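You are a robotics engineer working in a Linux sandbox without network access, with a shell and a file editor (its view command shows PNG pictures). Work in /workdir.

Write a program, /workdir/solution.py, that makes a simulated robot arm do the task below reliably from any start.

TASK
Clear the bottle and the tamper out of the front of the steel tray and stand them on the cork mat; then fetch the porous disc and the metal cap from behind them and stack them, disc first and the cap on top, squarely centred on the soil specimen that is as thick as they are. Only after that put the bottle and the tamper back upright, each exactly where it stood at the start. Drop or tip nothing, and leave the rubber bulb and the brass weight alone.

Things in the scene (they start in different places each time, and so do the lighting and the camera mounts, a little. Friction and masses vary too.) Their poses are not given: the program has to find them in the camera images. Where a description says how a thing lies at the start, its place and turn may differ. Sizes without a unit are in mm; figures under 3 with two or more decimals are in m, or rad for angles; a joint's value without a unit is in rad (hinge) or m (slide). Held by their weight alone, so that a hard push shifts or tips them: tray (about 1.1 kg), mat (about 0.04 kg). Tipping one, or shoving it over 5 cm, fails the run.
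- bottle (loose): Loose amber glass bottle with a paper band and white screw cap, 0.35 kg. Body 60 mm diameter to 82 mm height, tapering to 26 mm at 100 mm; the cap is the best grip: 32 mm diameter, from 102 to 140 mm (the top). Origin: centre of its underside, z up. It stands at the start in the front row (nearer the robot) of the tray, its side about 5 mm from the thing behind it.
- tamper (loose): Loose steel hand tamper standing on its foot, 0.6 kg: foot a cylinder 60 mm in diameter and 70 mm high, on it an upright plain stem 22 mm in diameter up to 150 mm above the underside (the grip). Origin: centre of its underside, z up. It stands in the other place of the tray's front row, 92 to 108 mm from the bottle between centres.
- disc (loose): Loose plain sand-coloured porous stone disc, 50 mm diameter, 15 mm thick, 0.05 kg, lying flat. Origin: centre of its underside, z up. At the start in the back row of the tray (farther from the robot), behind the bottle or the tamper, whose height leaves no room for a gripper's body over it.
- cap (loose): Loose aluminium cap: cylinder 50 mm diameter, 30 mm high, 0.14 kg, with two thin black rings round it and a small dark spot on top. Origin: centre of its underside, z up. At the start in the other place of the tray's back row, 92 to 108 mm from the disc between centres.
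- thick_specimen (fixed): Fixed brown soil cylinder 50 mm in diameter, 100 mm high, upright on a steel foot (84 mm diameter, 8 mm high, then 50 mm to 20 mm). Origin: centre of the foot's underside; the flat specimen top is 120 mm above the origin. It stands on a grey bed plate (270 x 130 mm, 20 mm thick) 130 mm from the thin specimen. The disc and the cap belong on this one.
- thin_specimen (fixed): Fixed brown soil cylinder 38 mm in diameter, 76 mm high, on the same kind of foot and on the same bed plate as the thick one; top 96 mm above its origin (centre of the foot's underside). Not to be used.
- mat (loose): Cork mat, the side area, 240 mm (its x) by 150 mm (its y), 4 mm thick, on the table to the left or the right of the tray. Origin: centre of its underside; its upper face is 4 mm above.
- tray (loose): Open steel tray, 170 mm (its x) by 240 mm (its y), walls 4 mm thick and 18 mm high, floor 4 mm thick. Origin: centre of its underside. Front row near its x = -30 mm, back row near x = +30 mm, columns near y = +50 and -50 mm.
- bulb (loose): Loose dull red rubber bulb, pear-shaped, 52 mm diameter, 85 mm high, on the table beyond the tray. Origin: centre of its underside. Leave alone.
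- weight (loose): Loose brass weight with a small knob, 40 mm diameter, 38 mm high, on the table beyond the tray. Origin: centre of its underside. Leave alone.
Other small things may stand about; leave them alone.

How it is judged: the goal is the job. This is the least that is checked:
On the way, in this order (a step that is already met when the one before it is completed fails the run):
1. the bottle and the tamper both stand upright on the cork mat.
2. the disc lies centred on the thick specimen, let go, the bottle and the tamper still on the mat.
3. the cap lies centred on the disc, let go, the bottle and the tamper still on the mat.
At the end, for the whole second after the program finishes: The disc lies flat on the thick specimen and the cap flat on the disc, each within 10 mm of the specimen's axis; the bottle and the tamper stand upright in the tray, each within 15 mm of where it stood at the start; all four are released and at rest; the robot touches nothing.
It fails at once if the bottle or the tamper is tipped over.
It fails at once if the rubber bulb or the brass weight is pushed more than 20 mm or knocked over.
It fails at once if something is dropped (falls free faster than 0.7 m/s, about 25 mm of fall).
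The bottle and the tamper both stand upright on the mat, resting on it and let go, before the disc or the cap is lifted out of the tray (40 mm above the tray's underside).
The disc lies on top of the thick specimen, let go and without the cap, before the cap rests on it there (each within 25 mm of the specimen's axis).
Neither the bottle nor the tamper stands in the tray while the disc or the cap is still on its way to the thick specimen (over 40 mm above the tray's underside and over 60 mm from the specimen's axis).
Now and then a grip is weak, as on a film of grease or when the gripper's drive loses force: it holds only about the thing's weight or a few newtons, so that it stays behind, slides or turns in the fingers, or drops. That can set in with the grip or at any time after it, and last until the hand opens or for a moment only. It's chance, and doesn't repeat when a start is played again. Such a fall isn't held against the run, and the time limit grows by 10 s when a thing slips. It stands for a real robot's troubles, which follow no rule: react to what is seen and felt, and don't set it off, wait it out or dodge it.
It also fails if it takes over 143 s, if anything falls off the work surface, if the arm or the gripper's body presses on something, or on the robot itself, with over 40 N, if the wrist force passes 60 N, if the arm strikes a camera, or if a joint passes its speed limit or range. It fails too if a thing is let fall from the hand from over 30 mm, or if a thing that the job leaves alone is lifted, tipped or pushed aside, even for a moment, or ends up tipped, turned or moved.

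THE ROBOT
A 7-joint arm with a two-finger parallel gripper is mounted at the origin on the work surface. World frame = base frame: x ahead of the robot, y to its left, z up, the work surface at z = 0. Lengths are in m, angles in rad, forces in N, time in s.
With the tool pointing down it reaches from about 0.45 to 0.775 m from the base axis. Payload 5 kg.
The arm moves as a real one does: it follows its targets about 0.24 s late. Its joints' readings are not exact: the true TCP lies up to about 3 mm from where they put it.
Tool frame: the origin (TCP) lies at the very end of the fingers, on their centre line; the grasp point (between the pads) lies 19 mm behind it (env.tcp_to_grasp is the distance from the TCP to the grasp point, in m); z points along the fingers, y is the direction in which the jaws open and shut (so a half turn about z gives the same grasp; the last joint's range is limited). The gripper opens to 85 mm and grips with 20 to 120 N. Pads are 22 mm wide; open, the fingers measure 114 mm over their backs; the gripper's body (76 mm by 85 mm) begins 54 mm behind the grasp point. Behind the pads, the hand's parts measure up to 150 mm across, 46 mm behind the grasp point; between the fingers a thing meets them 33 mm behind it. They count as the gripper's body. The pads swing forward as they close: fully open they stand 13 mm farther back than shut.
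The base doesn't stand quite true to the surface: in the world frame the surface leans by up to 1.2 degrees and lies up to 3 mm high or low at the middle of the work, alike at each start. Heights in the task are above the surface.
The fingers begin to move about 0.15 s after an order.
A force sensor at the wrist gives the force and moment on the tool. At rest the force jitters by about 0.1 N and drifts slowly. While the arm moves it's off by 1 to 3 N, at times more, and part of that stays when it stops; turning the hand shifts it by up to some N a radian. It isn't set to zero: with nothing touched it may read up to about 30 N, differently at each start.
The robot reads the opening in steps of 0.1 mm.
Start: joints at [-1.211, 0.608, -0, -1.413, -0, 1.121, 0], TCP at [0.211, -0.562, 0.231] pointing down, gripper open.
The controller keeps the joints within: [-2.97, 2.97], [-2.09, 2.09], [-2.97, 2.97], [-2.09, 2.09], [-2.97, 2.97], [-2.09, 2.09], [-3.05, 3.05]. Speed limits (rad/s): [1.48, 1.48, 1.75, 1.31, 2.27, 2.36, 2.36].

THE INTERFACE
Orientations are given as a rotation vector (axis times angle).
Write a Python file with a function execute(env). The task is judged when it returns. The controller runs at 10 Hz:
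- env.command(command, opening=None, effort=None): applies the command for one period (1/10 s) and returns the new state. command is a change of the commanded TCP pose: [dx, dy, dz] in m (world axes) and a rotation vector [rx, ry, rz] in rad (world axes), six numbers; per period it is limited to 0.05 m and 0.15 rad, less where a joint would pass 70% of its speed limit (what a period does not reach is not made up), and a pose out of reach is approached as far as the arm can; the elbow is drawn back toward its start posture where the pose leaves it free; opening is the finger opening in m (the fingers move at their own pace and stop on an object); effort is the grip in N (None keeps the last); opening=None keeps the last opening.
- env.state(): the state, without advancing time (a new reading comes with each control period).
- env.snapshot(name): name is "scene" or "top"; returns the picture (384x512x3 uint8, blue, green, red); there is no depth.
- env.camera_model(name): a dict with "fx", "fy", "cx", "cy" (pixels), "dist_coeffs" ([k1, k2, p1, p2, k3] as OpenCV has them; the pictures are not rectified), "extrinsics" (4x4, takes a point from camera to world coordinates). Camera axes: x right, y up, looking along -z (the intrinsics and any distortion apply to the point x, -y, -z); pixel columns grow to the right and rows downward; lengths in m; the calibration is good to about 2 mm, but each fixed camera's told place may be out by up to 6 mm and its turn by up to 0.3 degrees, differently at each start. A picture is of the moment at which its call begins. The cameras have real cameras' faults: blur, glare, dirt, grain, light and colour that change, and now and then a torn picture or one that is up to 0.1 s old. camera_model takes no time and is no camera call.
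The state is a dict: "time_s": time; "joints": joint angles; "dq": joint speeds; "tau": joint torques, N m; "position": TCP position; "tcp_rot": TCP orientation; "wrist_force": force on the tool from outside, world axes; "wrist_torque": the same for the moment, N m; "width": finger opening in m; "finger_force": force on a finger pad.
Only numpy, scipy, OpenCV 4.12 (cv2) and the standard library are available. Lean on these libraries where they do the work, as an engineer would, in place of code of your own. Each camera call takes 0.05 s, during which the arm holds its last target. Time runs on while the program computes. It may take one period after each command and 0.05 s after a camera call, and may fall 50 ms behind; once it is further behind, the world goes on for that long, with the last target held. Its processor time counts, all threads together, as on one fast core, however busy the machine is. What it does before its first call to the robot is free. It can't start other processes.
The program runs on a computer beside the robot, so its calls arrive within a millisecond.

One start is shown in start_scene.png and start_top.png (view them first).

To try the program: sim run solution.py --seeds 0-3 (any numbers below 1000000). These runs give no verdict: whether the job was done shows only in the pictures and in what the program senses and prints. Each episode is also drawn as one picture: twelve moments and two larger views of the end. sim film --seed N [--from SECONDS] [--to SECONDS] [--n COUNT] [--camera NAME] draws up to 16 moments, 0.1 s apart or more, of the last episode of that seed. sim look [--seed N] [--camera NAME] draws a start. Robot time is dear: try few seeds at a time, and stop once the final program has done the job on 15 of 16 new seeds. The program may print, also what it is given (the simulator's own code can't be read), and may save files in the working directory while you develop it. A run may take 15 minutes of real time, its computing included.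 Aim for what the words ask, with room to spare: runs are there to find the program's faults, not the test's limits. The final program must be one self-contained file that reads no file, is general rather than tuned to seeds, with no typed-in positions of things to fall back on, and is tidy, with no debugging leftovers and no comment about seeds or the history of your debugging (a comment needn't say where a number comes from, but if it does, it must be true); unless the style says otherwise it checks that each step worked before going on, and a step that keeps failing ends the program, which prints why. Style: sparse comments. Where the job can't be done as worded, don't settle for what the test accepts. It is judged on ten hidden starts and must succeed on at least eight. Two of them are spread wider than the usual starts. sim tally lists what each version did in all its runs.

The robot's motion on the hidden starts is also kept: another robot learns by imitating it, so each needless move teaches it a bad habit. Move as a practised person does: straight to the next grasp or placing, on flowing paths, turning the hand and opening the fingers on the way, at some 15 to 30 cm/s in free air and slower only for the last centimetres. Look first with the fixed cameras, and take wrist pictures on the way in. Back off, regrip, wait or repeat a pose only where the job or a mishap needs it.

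View /workdir/start_scene.png

View /workdir/start_top.png

```bash
cd /workdir; ls -la; sim --help; sim run --help; sim look --help; sim film --help; nproc; python3 -c "import cv2,scipy;print(cv2.__version__,scipy.__version__)"
```

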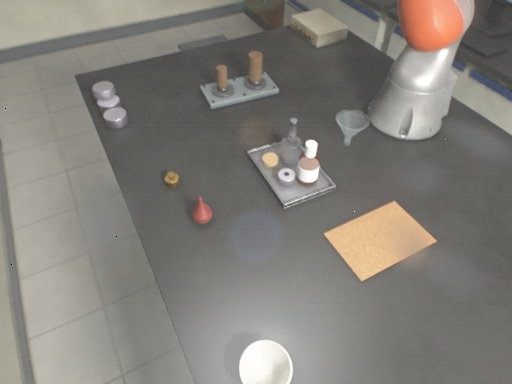

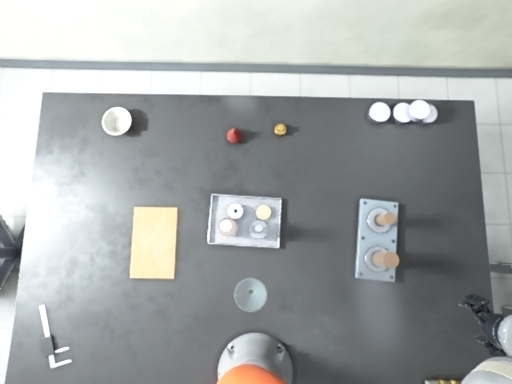

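```text
total 432
drwxr-xr-x  3 agent agent   4096 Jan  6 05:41 .
drwxr-xr-x 23 root  root    4096 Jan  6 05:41 ..
drwxr-xr-x  2 agent agent   4096 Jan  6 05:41 pics
-rw-r--r--  1 agent agent 252941 Jan  1  1970 start_scene.png
-rw-r--r--  1 agent agent 175002 Jan  1  1970 start_top.png
usage: sim [-h] {run,look,film,tally} ...

positional arguments:
  {run,look,film,tally}

options:
  -h, --help            show this help message and exit
usage: sim run [-h] [--seeds SEEDS] [--film] program

positional arguments:
  program

options:
  -h, --help     show this help message and exit
  --seeds SEEDS
  --film
usage: sim look [-h] [--seed SEED] [--camera CAMERA]

options:
  -h, --help       show this help message and exit
  --seed SEED
  --camera CAMERA
usage: sim film [-h] [--seed SEED] [--from START] [--to STOP] [--n N]
                [--camera CAMERA]

options:
  -h, --help       show this help message and exit
  --seed SEED
  --from START
  --to STOP
  --n N
  --camera CAMERA
4
4.12.0 1.16.1
```

```bash
cd /workdir; mkdir -p data; cat > probe.py <<'E'
import numpy as np, pickle, os, time
def execute(env):
    d={'state':env.state(),'cam':{n:env.camera_model(n) for n in('scene','top')},'img':{'scene':[],'top':[]}}
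    for i in range(5):
        for n in('scene','top'): d['img'][n].append(env.snapshot(n))
    k=len(os.listdir('data'))
    pickle.dump(d,open('data/%d_%d.pkl'%(time.time()*1000,os.getpid()),'wb'))
    np.set_printoptions(precision=4,suppress=True)
    print(d['state'],d['cam'],env.tcp_to_grasp,[a for a in dir(env) if a[0]!='_'])
E
sim run probe.py --seeds 0-1; ls -la data pics
```

```text
seed 0: ran (1.8 s)
  peaks (forces smoothed over 0.04 s; joint_speed as a share of its limit): {'wrist_N': 0.04, 'joint_speed': 0.0}
  printed:
    {'time_s': 0.0, 'joints': array([-1.211 ,  0.6078,  0.    , -1.4132, -0.    ,  1.1206,  0.    ]), 'dq': array([-0.0012, -0.0007, -0.0012, -0.0008,  0.0011,  0.0016,  0.0001]), 'tau': array([  0.2243, -58.0088,  -0.3496,  24.0546,  -0.6437,  -0.0315,
             0.0073]), 'position': array([ 0.2113, -0.5616,  0.2313]), 'tcp_rot': array([ 2.583 , -1.7881,  0.0001]), 'wrist_force': array([  7.1347,  13.7031, -22.9521]), 'wrist_torque': array([ 0.4501, -0.0256,  0.1234]), 'finger_force': 0.0, 'width': 0.085384} {'scene': {'fx': 393.92, 'fy': 393.92, 'cx': 254.78000000000003, 'cy': 160.3, 'dist_coeffs': array([ 0.16, -0.22,  0.  ,  0.  ,  0.  ]), 'extrinsics': array([[-0.8856, -0.3221,  0.3346,  0.9578],
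           [ 0.4641, -0.6425,  0.6097,  0.7223],
           [ 0.0187,  0.6953,  0.7185,  0.8822],
           [ 0.    ,  0.    ,  0.    ,  1.    ]])}, 'top': {'fx': 348.8213333333333, 'fy': 348.8213333333333, 'cx': 255.5, 'cy': 191.5, 'dist_coeffs': array([-0.05,  0.06,  0.  ,  0.  ,  0.  ]), 'extrinsics': array([[-0.0073,  0.9882, -0.1531,  0.4064],
           [-0.9999, -0.0083, -0.0057, -0.0166],
           [-0.0069,  0.1531,  0.9882,  1.1759],
           [ 0.    ,  0.    ,  0.    ,  1.    ]])}} 0.0187 ['PlanningError', 'camera_model', 'command', 'snapshot', 'state', 'tcp_to_grasp']
seed 1: ran (1.8 s)
  peaks (forces smoothed over 0.04 s; joint_speed as a share of its limit): {'wrist_N': 0.04, 'joint_speed': 0.0}
  printed:
    {'time_s': 0.0, 'joints': array([-1.211 ,  0.6078,  0.    , -1.4132,  0.    ,  1.1206, -0.    ]), 'dq': array([-0.001 , -0.0002,  0.0015,  0.0005,  0.0013,  0.0006,  0.0005]), 'tau': array([  0.2254, -58.0008,  -0.3458,  24.0642,  -0.6365,  -0.0284,
             0.0072]), 'position': array([ 0.2112, -0.5616,  0.2313]), 'tcp_rot': array([-2.5831,  1.7881,  0.    ]), 'wrist_force': array([  2.0379, -13.0705,  -5.9187]), 'wrist_torque': array([ 0.0342, -0.0087,  0.0205]), 'finger_force': 0.0, 'width': 0.085384} {'scene': {'fx': 393.92, 'fy': 393.92, 'cx': 254.78000000000003, 'cy': 160.3, 'dist_coeffs': array([ 0.16, -0.22,  0.  ,  0.  ,  0.  ]), 'extrinsics': array([[-0.8763, -0.3353,  0.3459,  0.9603],
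           [ 0.4815, -0.6333,  0.6059,  0.7012],
           [ 0.0158,  0.6975,  0.7164,  0.8436],
           [ 0.    ,  0.    ,  0.    ,  1.    ]])}, 'top': {'fx': 348.8213333333333, 'fy': 348.8213333333333, 'cx': 255.5, 'cy': 191.5, 'dist_coeffs': array([-0.05,  0.06,  0.  ,  0.  ,  0.  ]), 'extrinsics': array([[-0.02  ,  0.9866, -0.1617,  0.3891],
           [-0.9997, -0.0218, -0.0093, -0.0062],
           [-0.0127,  0.1614,  0.9868,  1.1972],
           [ 0.    ,  0.    ,  0.    ,  1.    ]])}} 0.0187 ['PlanningError', 'camera_model', 'command', 'snapshot', 'state', 'tcp_to_grasp']
2 run
data:
total 11536
drwxr-xr-x 2 agent agent    4096 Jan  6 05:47 .
drwxr-xr-x 4 agent agent    4096 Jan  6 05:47 ..
-rw-r--r-- 1 agent agent 5900138 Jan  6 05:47 1799214448528_882.pkl
-rw-r--r-- 1 agent agent 5900138 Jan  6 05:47 1799214448573_883.pkl

pics:
total 8
drwxr-xr-x 2 agent agent 4096 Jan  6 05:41 .
drwxr-xr-x 4 agent agent 4096 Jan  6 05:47 ..
```

```bash
cd /workdir; sed -i '/print(d/d' probe.py; sim run probe.py --seeds 2-19 | tail -5; ls data pics; cat > view.py <<'E'
import pickle,glob,cv2,numpy as np
D=[pickle.load(open(f,'rb')) for f in sorted(glob.glob('data/*.pkl'))]
for n in('top','scene'):
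    for k in range(2):
        im=[d['img'][n][0] for d in D[k*9:k*9+9]]
        cv2.imwrite(f'pics/{n}{k}.png',np.vstack([np.hstack(im[i*3:i*3+3]) for i in range(3)]))
E
python3 view.py
```

View /workdir/pics/top0.png

View /workdir/pics/scene0.png

```text
seed 18: ran (1.8 s)
  peaks (forces smoothed over 0.04 s; joint_speed as a share of its limit): {'wrist_N': 0.04, 'joint_speed': 0.0}
seed 19: ran (1.8 s)
  peaks (forces smoothed over 0.04 s; joint_speed as a share of its limit): {'wrist_N': 0.04, 'joint_speed': 0.0}
18 run
data:
1799214448528_882.pkl
1799214448573_883.pkl
1799214741565_1930.pkl
1799214741577_1931.pkl
1799214741609_1929.pkl
1799214741703_1928.pkl
1799214746134_4016.pkl
1799214746174_4018.pkl
1799214746193_4022.pkl
1799214746227_4025.pkl
1799214750667_6106.pkl
1799214750788_6107.pkl
1799214750822_6103.pkl
1799214750924_6111.pkl
1799214755313_8139.pkl
1799214755527_8142.pkl
1799214755792_8148.pkl
1799214755820_8145.pkl
1799214759300_10175.pkl
1799214759568_10178.pkl

pics:
```

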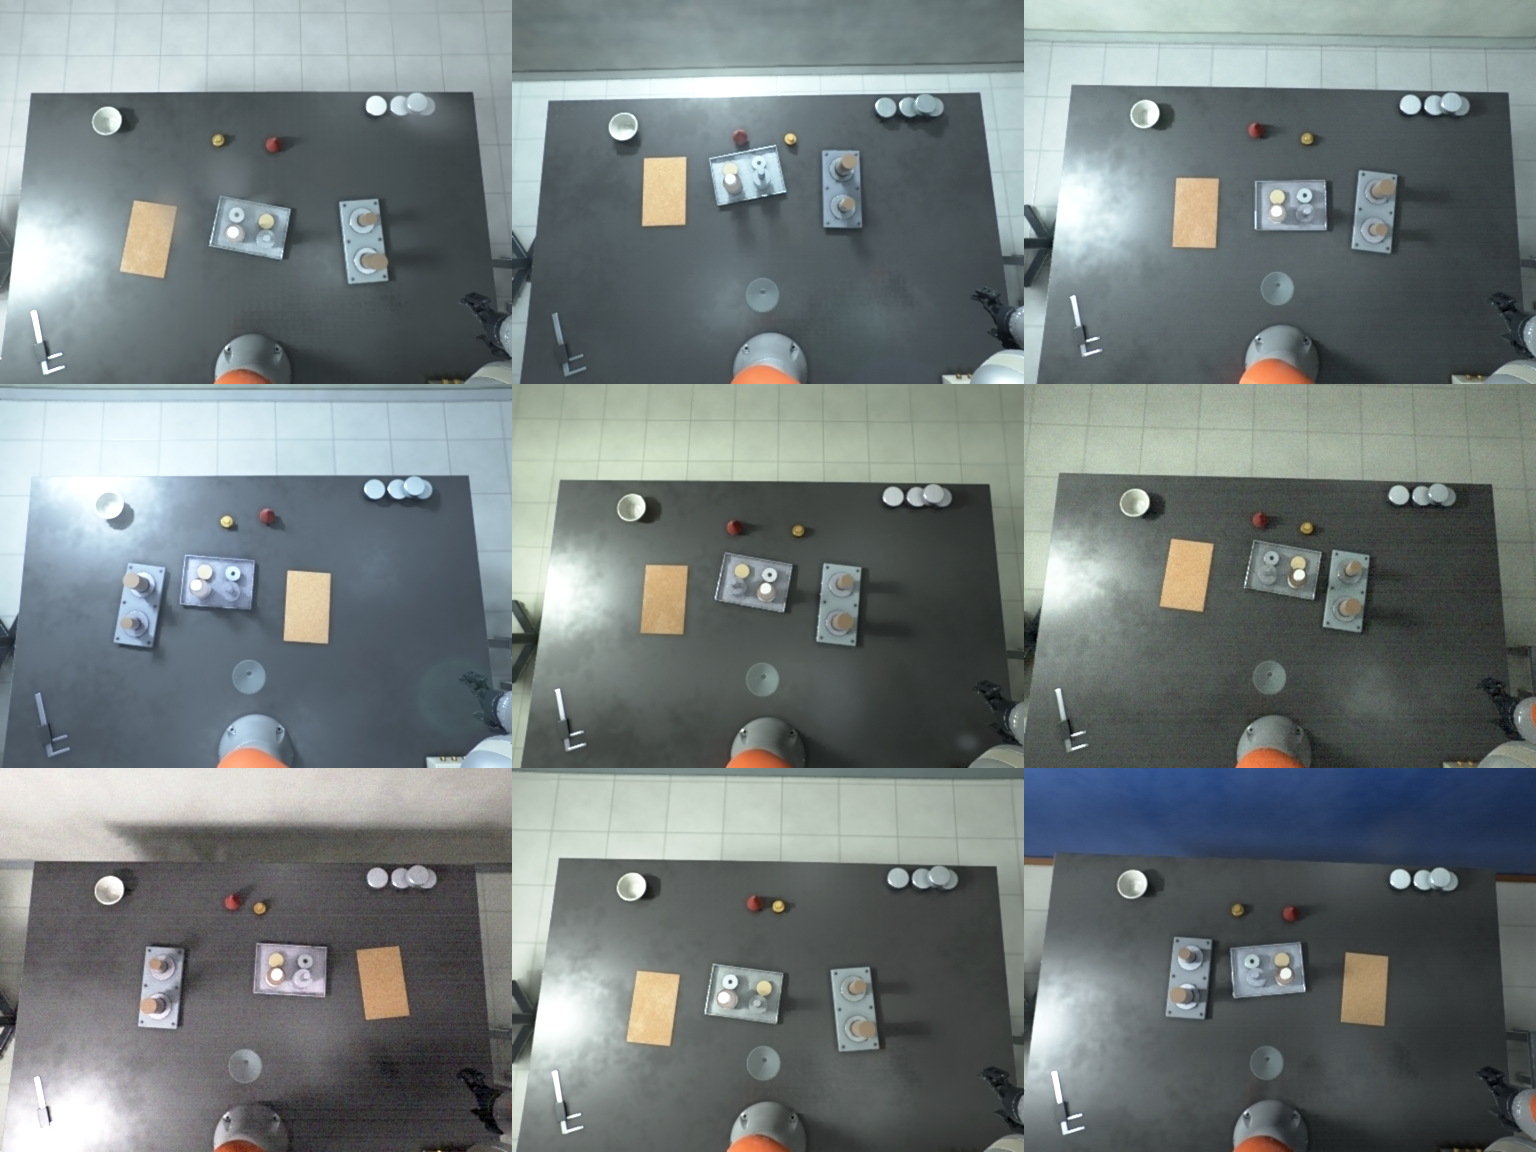

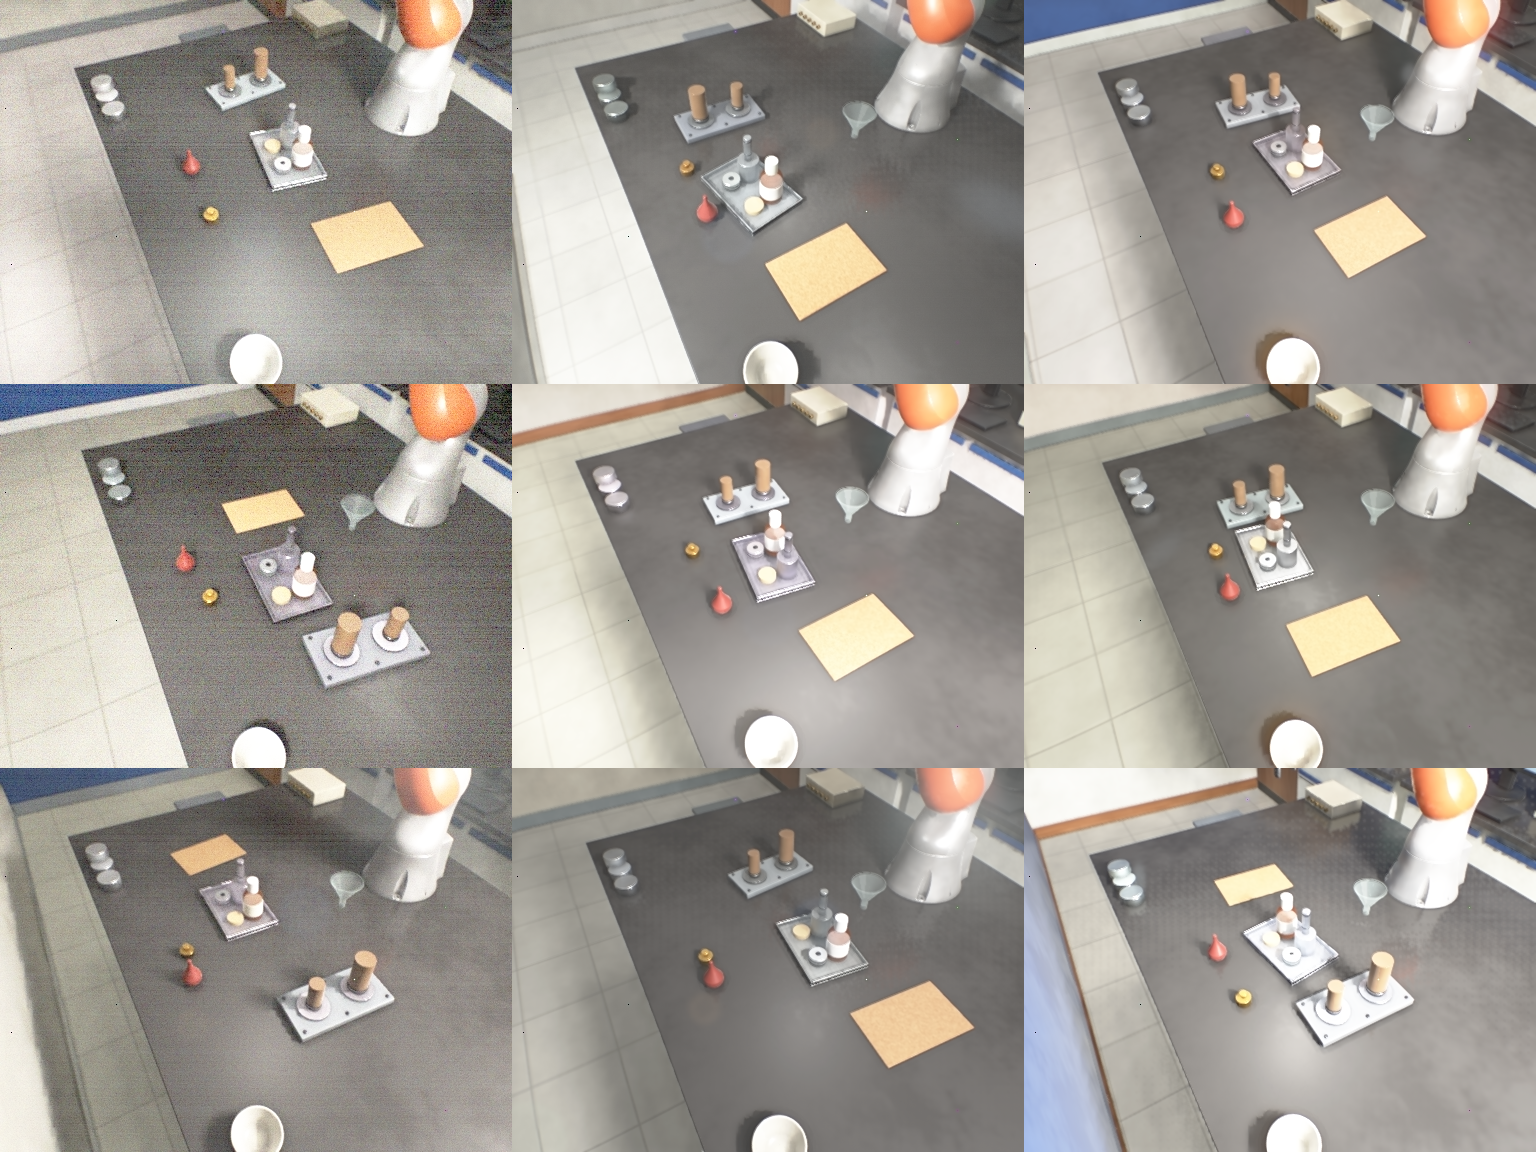

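```bash
cd /workdir; cat > common.py <<'E'
import pickle,glob,cv2,numpy as np
np.set_printoptions(precision=4,suppress=True,linewidth=160)
D=[pickle.load(open(f,'rb')) for f in sorted(glob.glob('data/*.pkl'))]
def proj(c,P):
    E=c['extrinsics'];q=(np.asarray(P,float)-E[:3,3])@E[:3,:3]
    x=q[...,0]/-q[...,2];y=q[...,1]/q[...,2];r=x*x+y*y;k=c['dist_coeffs'];s=1+k[0]*r+k[1]*r*r
    return np.stack([c['fx']*x*s+c['cx'],c['fy']*y*s+c['cy']],-1)
E
cat > view.py <<'E'
from common import *
for n in('top','scene'):
    rows=[]
    for d in [D[i] for i in (0,3,5,8)]:
        im=np.mean(d['img'][n],0).astype(np.uint8)
        u,v=proj(d['cam'][n],[.55,0,.04]).astype(int)
        c=im[v-60:v+60,u-140:u+140] if n=='top' else im[v-130:v+120,u-110:u+130]
        rows.append(cv2.resize(c,None,fx=3.5,fy=3.5,interpolation=cv2.INTER_CUBIC))
    cv2.imwrite(f'pics/{n}z.png',np.vstack([np.hstack(rows[:2]),np.hstack(rows[2:])]))
for d in D:
    print([[round(float(np.abs(cv2.blur(i.astype('f4')-np.median(d['img'][n],0).astype('f4'),(5,5))).mean()),1) for i in d['img'][n]] for n in('top','scene')])
E
python3 view.py
```

View /workdir/pics/topz.png

View /workdir/pics/scenez.png

View /workdir/pics/top1.png

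```text
[[0.1, 0.1, 0.1, 0.1, 0.1], [8.0, 8.5, 6.9, 8.6, 8.6]]
[[0.1, 0.1, 0.1, 0.1, 0.1], [2.5, 2.3, 1.3, 2.4, 2.6]]
[[0.5, 0.4, 0.4, 0.4, 0.4], [2.6, 1.7, 1.8, 1.9, 1.9]]
[[0.1, 0.1, 0.1, 0.1, 0.1], [2.6, 2.5, 2.3, 2.6, 2.5]]
[[3.9, 3.4, 2.9, 3.6, 3.7], [4.1, 4.3, 3.5, 4.1, 4.7]]
[[2.5, 2.3, 2.1, 2.4, 2.4], [1.9, 1.4, 1.9, 1.7, 1.7]]
[[3.3, 3.0, 2.6, 3.0, 3.0], [1.1, 1.1, 1.0, 1.0, 0.9]]
[[0.6, 0.6, 0.5, 0.5, 0.6], [1.0, 1.5, 0.5, 0.5, 0.8]]
[[4.3, 4.1, 3.6, 4.0, 4.7], [0.5, 0.1, 0.6, 1.5, 0.1]]
[[1.5, 1.5, 1.5, 1.4, 1.5], [0.4, 0.5, 0.4, 0.4, 0.4]]
[[0.3, 0.3, 0.3, 0.3, 0.3], [0.5, 0.5, 0.8, 1.7, 1.0]]
[[14.8, 12.6, 12.5, 13.1, 14.1], [0.2, 0.0, 1.5, 0.6, 0.9]]
[[0.3, 0.3, 0.3, 0.3, 0.3], [0.3, 0.3, 0.3, 0.3, 0.3]]
[[1.0, 1.0, 1.0, 1.0, 1.0], [0.8, 0.4, 0.8, 0.3, 0.4]]
[[11.1, 10.5, 8.7, 10.5, 11.4], [11.3, 11.2, 10.1, 10.0, 13.5]]
[[0.2, 0.2, 0.2, 0.2, 0.2], [1.6, 1.6, 2.0, 1.4, 1.8]]
[[3.4, 3.2, 2.8, 3.1, 3.8], [1.8, 1.7, 1.3, 1.8, 1.7]]
[[1.0, 1.0, 0.9, 0.9, 1.0], [1.2, 1.2, 1.0, 0.9, 1.4]]
[[0.3, 0.3, 0.3, 0.3, 0.3], [6.1, 6.2, 4.4, 6.0, 6.6]]
[[0.1, 0.1, 0.1, 0.1, 0.1], [0.7, 1.4, 0.8, 0.7, 0.7]]
```

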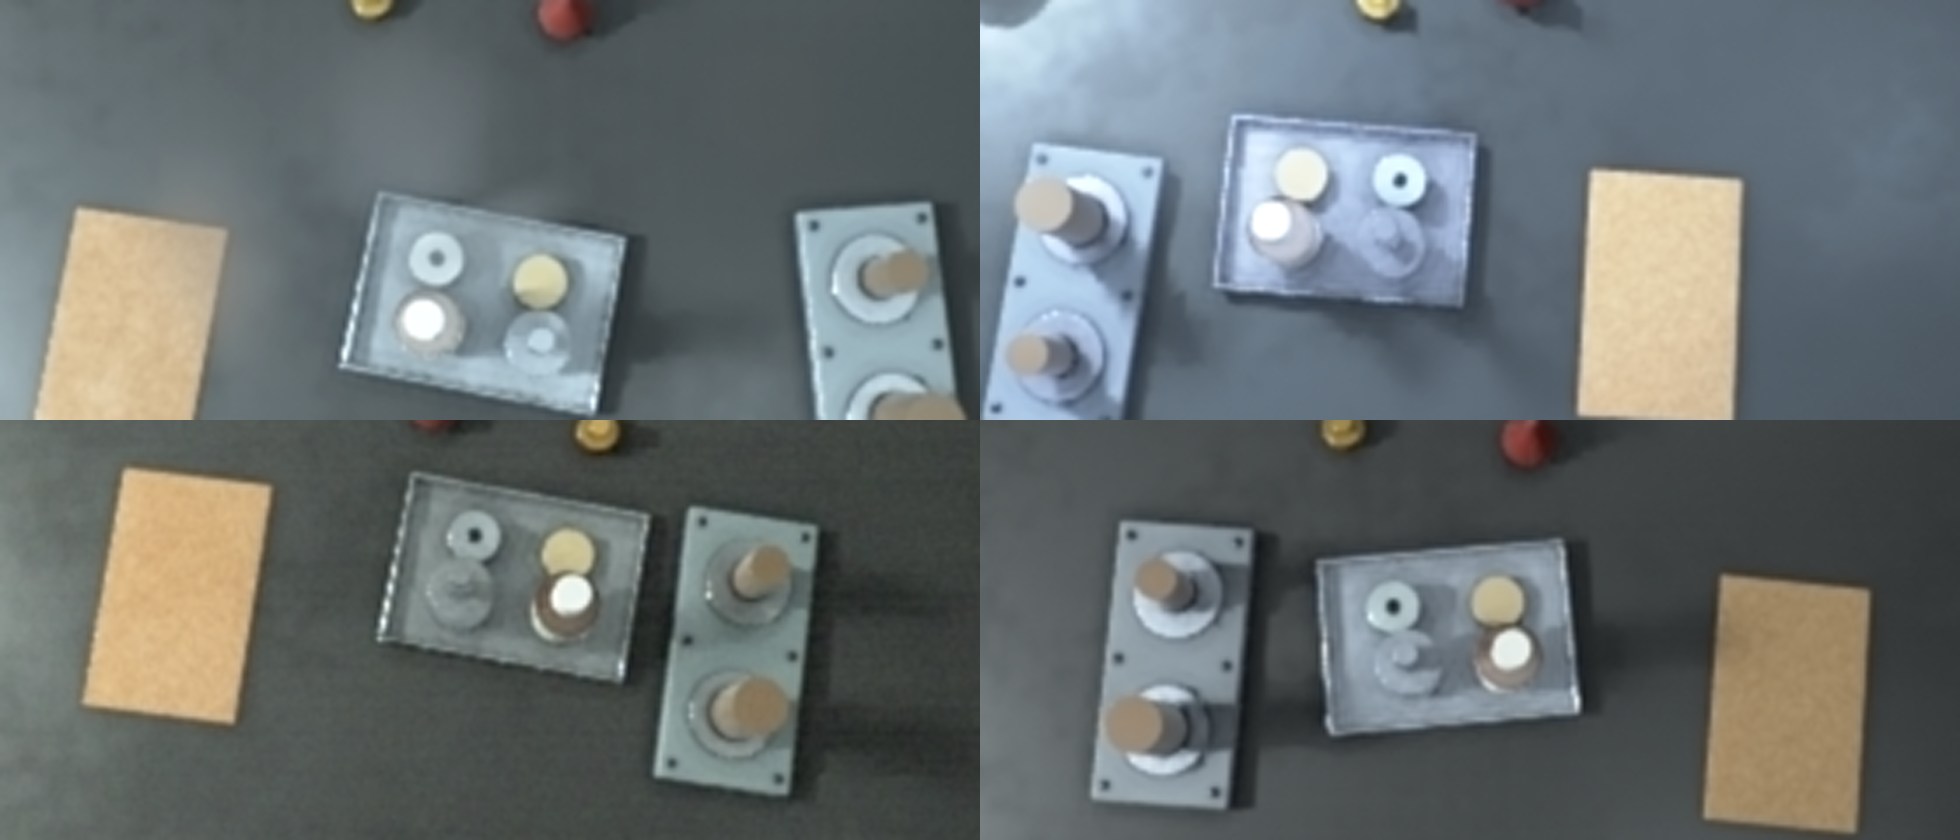

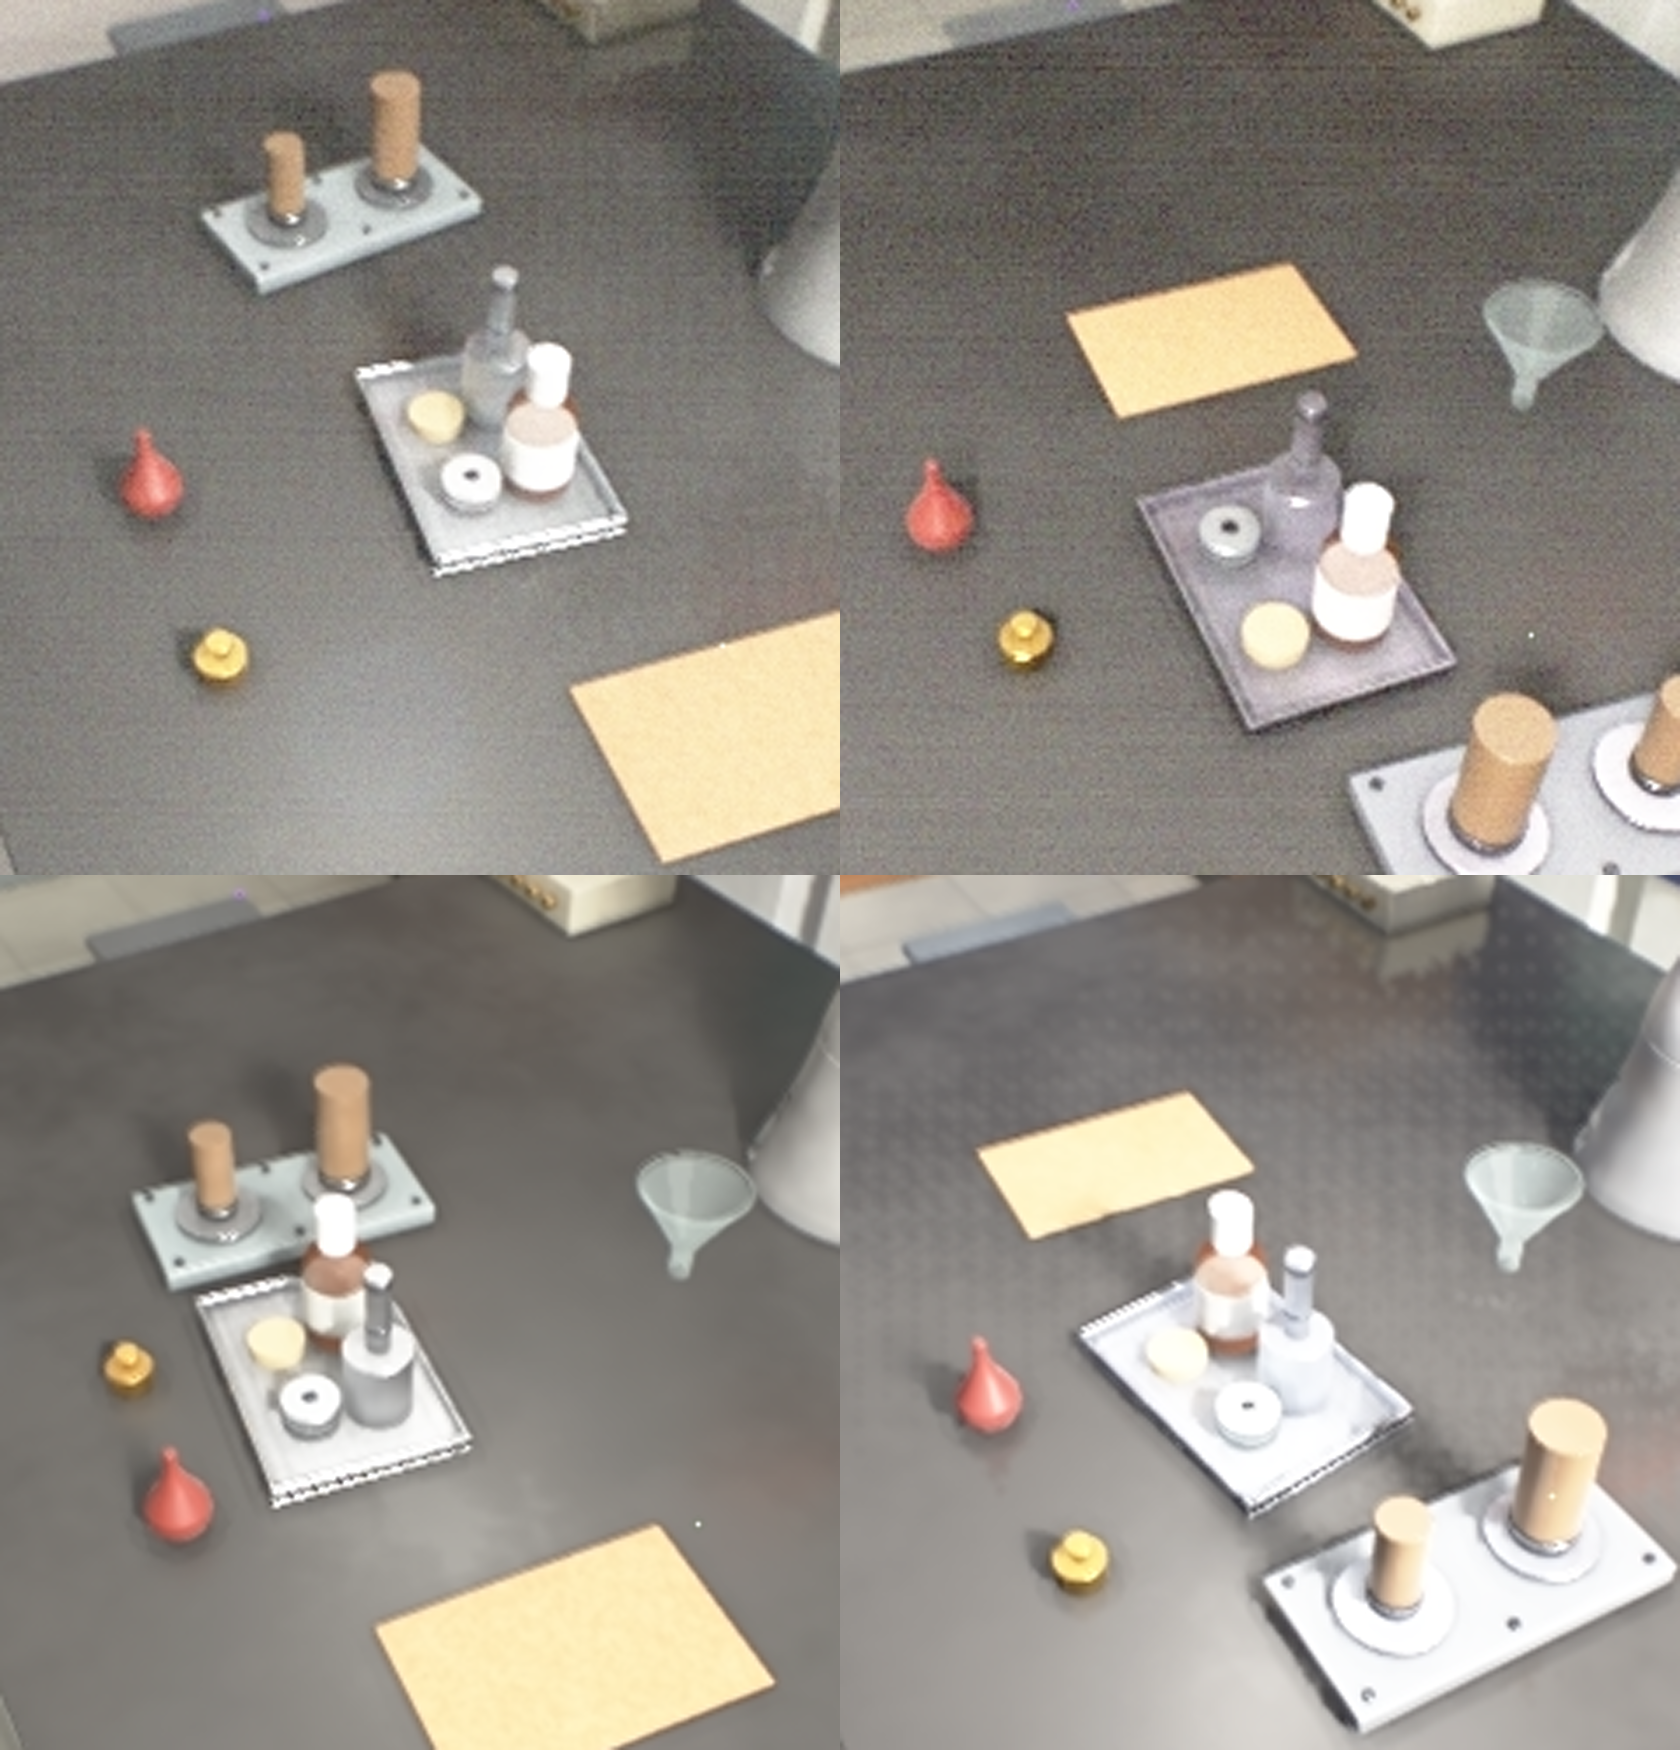

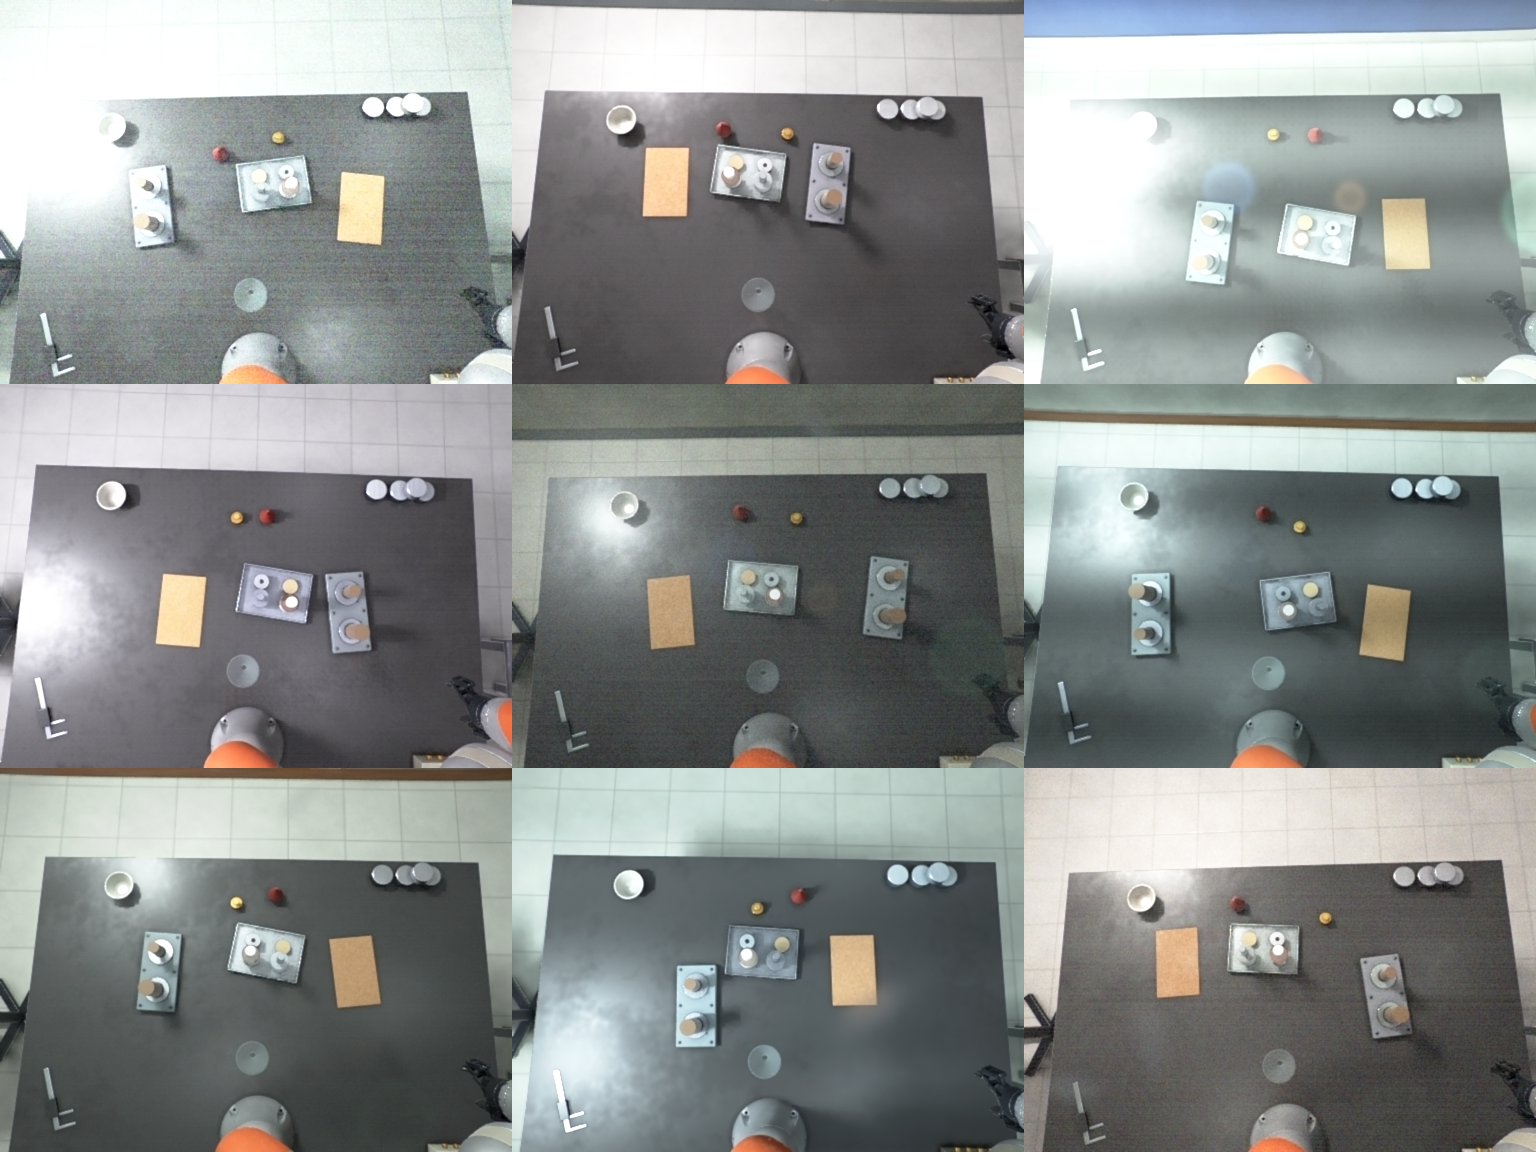

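```bash
cd /workdir; cat > touch.py <<'E'
import numpy as np, pickle
from scipy.spatial.transform import Rotation as R
def execute(env):
    np.set_printoptions(precision=4,suppress=True,linewidth=160)
    s=env.state(); p=s['position'].copy(); r=R.from_rotvec(s['tcp_rot']); log=[]
    def step(q,dr=np.zeros(3),**k):
        nonlocal p
        s=env.command(np.r_[q-p,dr],**k); p=q.copy(); log.append((p,s)); return s
    def go(q,T,rot=np.zeros(3),**k):
        a=p.copy(); n=int(T*10); l=0
        for i in range(1,n+1):
            u=i/n; u=u*u*(3-2*u); s=step(a+(np.array(q)-a)*u,rot*(u-l),**k); l=u
        return s
    def touch():
        go([p[0],p[1],.018],1.5)
        for i in range(6): s=step(p)
        print('at',p,s['position'],s['joints'],s['width'],s['finger_force'])
        f0=s['wrist_force']
        for i in range(45):
            s=step(p-[0,0,.001]); f=s['wrist_force']-f0
            if f[2]>4: break
        z=s['position'][2]
        for i in range(4): step(np.r_[p[:2],z+.001])
        print([(round(a[2]*1e3,1),round(b['position'][2]*1e3,2),round((b['wrist_force']-f0)[2],1)) for a,b in log[-8:]].__repr__().replace('np.float64',''))
        go([p[0],p[1],.22],1.2)
    rot=(R.from_rotvec([0,np.pi,0])*r.inv()).as_rotvec(); print(rot)
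    go([.45,-.53,.22],2,rot,opening=0.,effort=40); touch()
    for q in([.70,-.2],[.72,.22],[.45,.53],[.45,.19]):
        go(q+[.22],2); touch()
    pickle.dump(log,open('touch.pkl','wb'))
E
python3 -c "
from scipy.spatial.transform import Rotation as R
import numpy as np
r=R.from_rotvec([2.583,-1.7881,0]);print(r.as_matrix().round(2),(R.from_rotvec([0,np.pi,0])*r.inv()).as_rotvec())"
sed -i 's/\[0,np.pi,0\]/[np.pi,0,0]/' touch.py; sim run touch.py --seeds 0
```

```text
[[ 0.35 -0.94 -0.  ]
 [-0.94 -0.35 -0.  ]
 [ 0.    0.   -1.  ]] [ 1.18213427e-16 -7.73175595e-05 -1.93057177e+00]
seed 0: stopped at 35.16 s: the force at the wrist passed 60 N (35.16 s)
  peaks (forces smoothed over 0.04 s; joint_speed as a share of its limit): {'wrist_N': 63.48, 'joint_speed': 0.46}
  printed:
    [0.     0.0001 1.211 ]
    at [ 0.45  -0.53   0.018] [ 0.45   -0.53    0.0181] [-0.906   1.0922  0.076  -1.112  -0.0836  0.9402 -0.8216] 0.0 0.0
    [((-0.0), (2.29), (0.2)), ((-1.0), (1.28), (0.2)), ((-2.0), (0.3), (1.0)), ((-3.0), (-0.03), (32.1)), ((1.0), (-0.15), (47.0)), ((1.0), (0.09), (22.8)), ((1.0), (0.24), (4.3)), ((1.0), (0.47), (-0.0))]
    at [ 0.7   -0.2    0.018] [ 0.7    -0.2     0.0182] [-0.2829  1.1665  0.0103 -0.9502 -0.0111  1.025  -0.2731] 0.0 0.0
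    [((2.0), (4.28), (0.2)), ((1.0), (3.29), (0.1)), ((-0.0), (2.28), (0.1)), ((-1.0), (1.3), (9.7)), ((2.3), (1.15), (24.7)), ((2.3), (1.31), (9.2)), ((2.3), (1.56), (0.6)), ((2.3), (1.89), (0.3))]
    at [0.72  0.22  0.018] [0.72   0.22   0.0182] [ 0.2945  1.2337  0.0053 -0.8078 -0.0056  1.1003  0.2988] 0.0 0.0
    [((5.0), (7.29), (0.3)), ((4.0), (6.29), (-0.1)), ((3.0), (5.3), (0.3)), ((2.0), (4.75), (21.6)), ((5.7), (4.65), (34.3)), ((5.7), (4.83), (15.8)), ((5.7), (5.02), (2.3)), ((5.7), (5.27), (-0.0))]
    at [0.45  0.53  0.018] [0.45   0.53   0.0181] [ 0.8635  1.091   0.0066 -1.112  -0.0072  0.9388  0.8707] 0.0 0.0
    [((10.0), (12.28), (0.5)), ((9.0), (11.29), (0.1)), ((8.0), (10.32), (0.4)), ((7.0), (9.42), (14.6)), ((10.4), (9.3), (30.4)), ((10.4), (9.47), (12.4)), ((10.4), (9.65), (-0.0)), ((10.4), (9.99), (0.4))]
    at [0.45  0.19  0.018] [0.45   0.19   0.0182] [ 0.4134  0.76   -0.0177 -1.8605  0.0244  0.5214  0.3794] 0.0 0.0
seed 0 drawn, picture: /workdir/pics/film_21_0.png
1 run
```

View /workdir/pics/film_21_0.png

```bash
cd /workdir; cat > stepr.py <<'E'
import numpy as np
def execute(env):
    np.set_printoptions(precision=3,suppress=True,linewidth=160)
    z=env.state()['position'][2]
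    print(np.array([(env.command([0,0,.005*(i==0),0,0,0])['position'][2]-z)/.005 for i in range(12)]))
    for o,e in((0,40),(.07,40),(0,100),(.07,20)):
        print(np.array([env.command(np.zeros(6),opening=o,effort=e)['width']*1e3 for i in range(13)]))
E
sim run stepr.py --seeds 0; python3 -c "
import numpy as np
P=np.array([[.45,-.53,.3],[.7,-.2,1.42],[.72,.22,5.03],[.45,.53,9.6]]);A=np.c_[np.ones(4),P[:,0]-.6,P[:,1]];c=np.linalg.lstsq(A,P[:,2])[0];print(c,A@c-P[:,2])"
```

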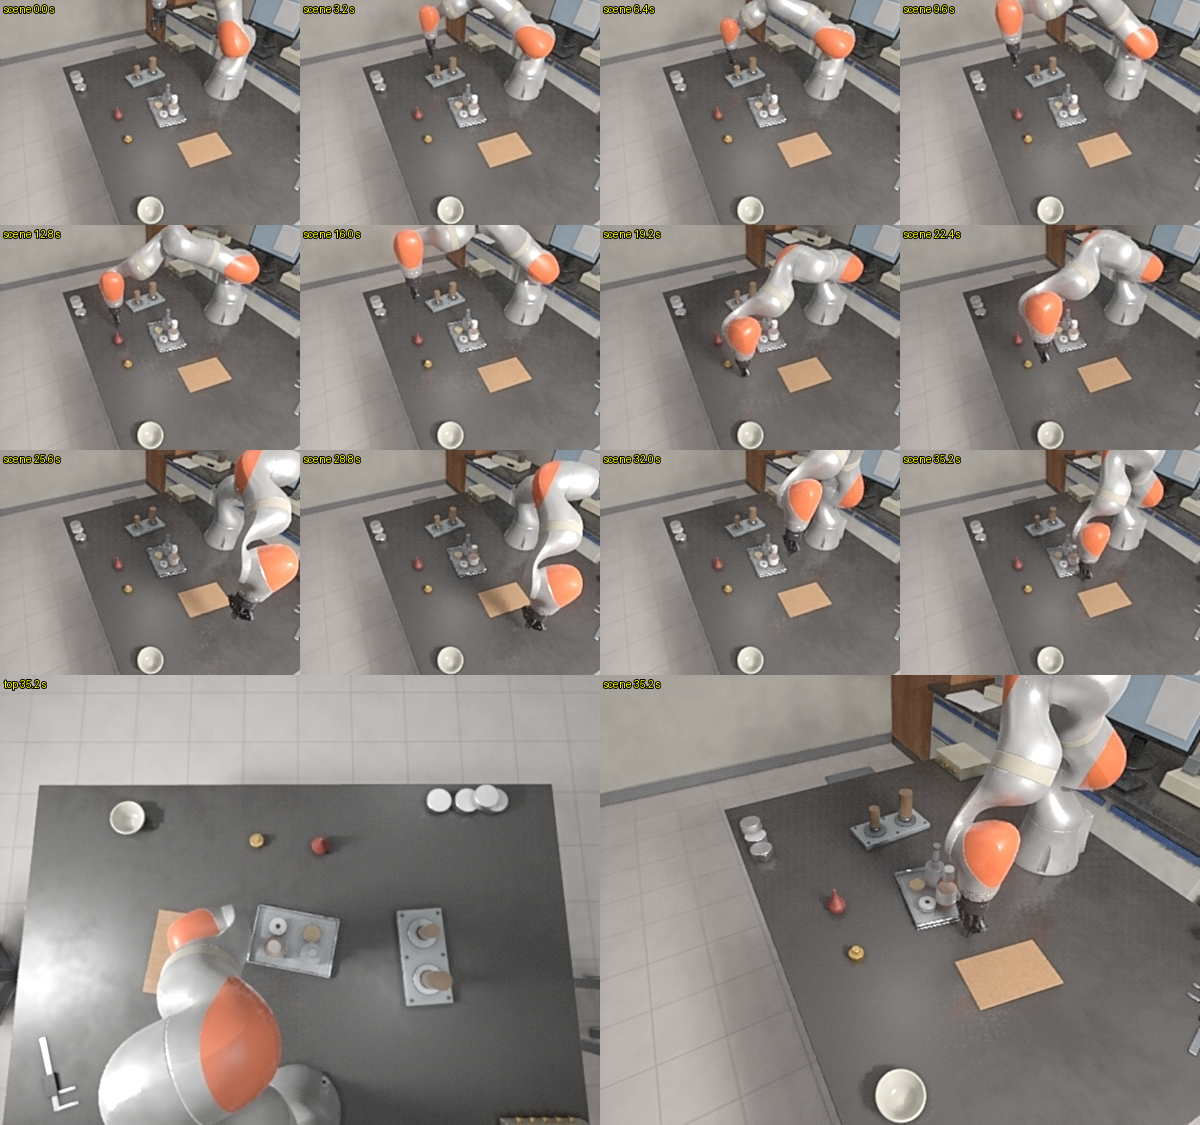

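```text
seed 0: ran (7.7 s)
  peaks (forces smoothed over 0.04 s; joint_speed as a share of its limit): {'wrist_N': 0.39, 'joint_speed': 0.02}
  printed:
    [0.028 0.325 0.647 0.832 0.919 0.965 0.981 0.993 0.994 0.996 1.    0.998]
    [85.384 79.872 66.248 51.584 36.192 20.176  4.68   0.     0.     0.     0.     0.     0.   ]
    [ 0.     5.928 20.8   35.776 50.648 65.312 69.992 69.992 69.992 69.992 69.992 69.992 69.992]
    [69.992 64.168 49.504 34.32  19.24   4.16   0.     0.     0.     0.     0.     0.     0.   ]
    [ 0.     5.928 20.8   35.776 50.648 65.312 69.992 69.992 69.992 69.992 69.992 69.992 69.992]
seed 0 drawn, picture: /workdir/pics/film_22_0.png
1 run
[ 3.90423572 -6.96462546  8.79435387] [-0.01207801  0.0289024  -0.02676148  0.00993709]
```

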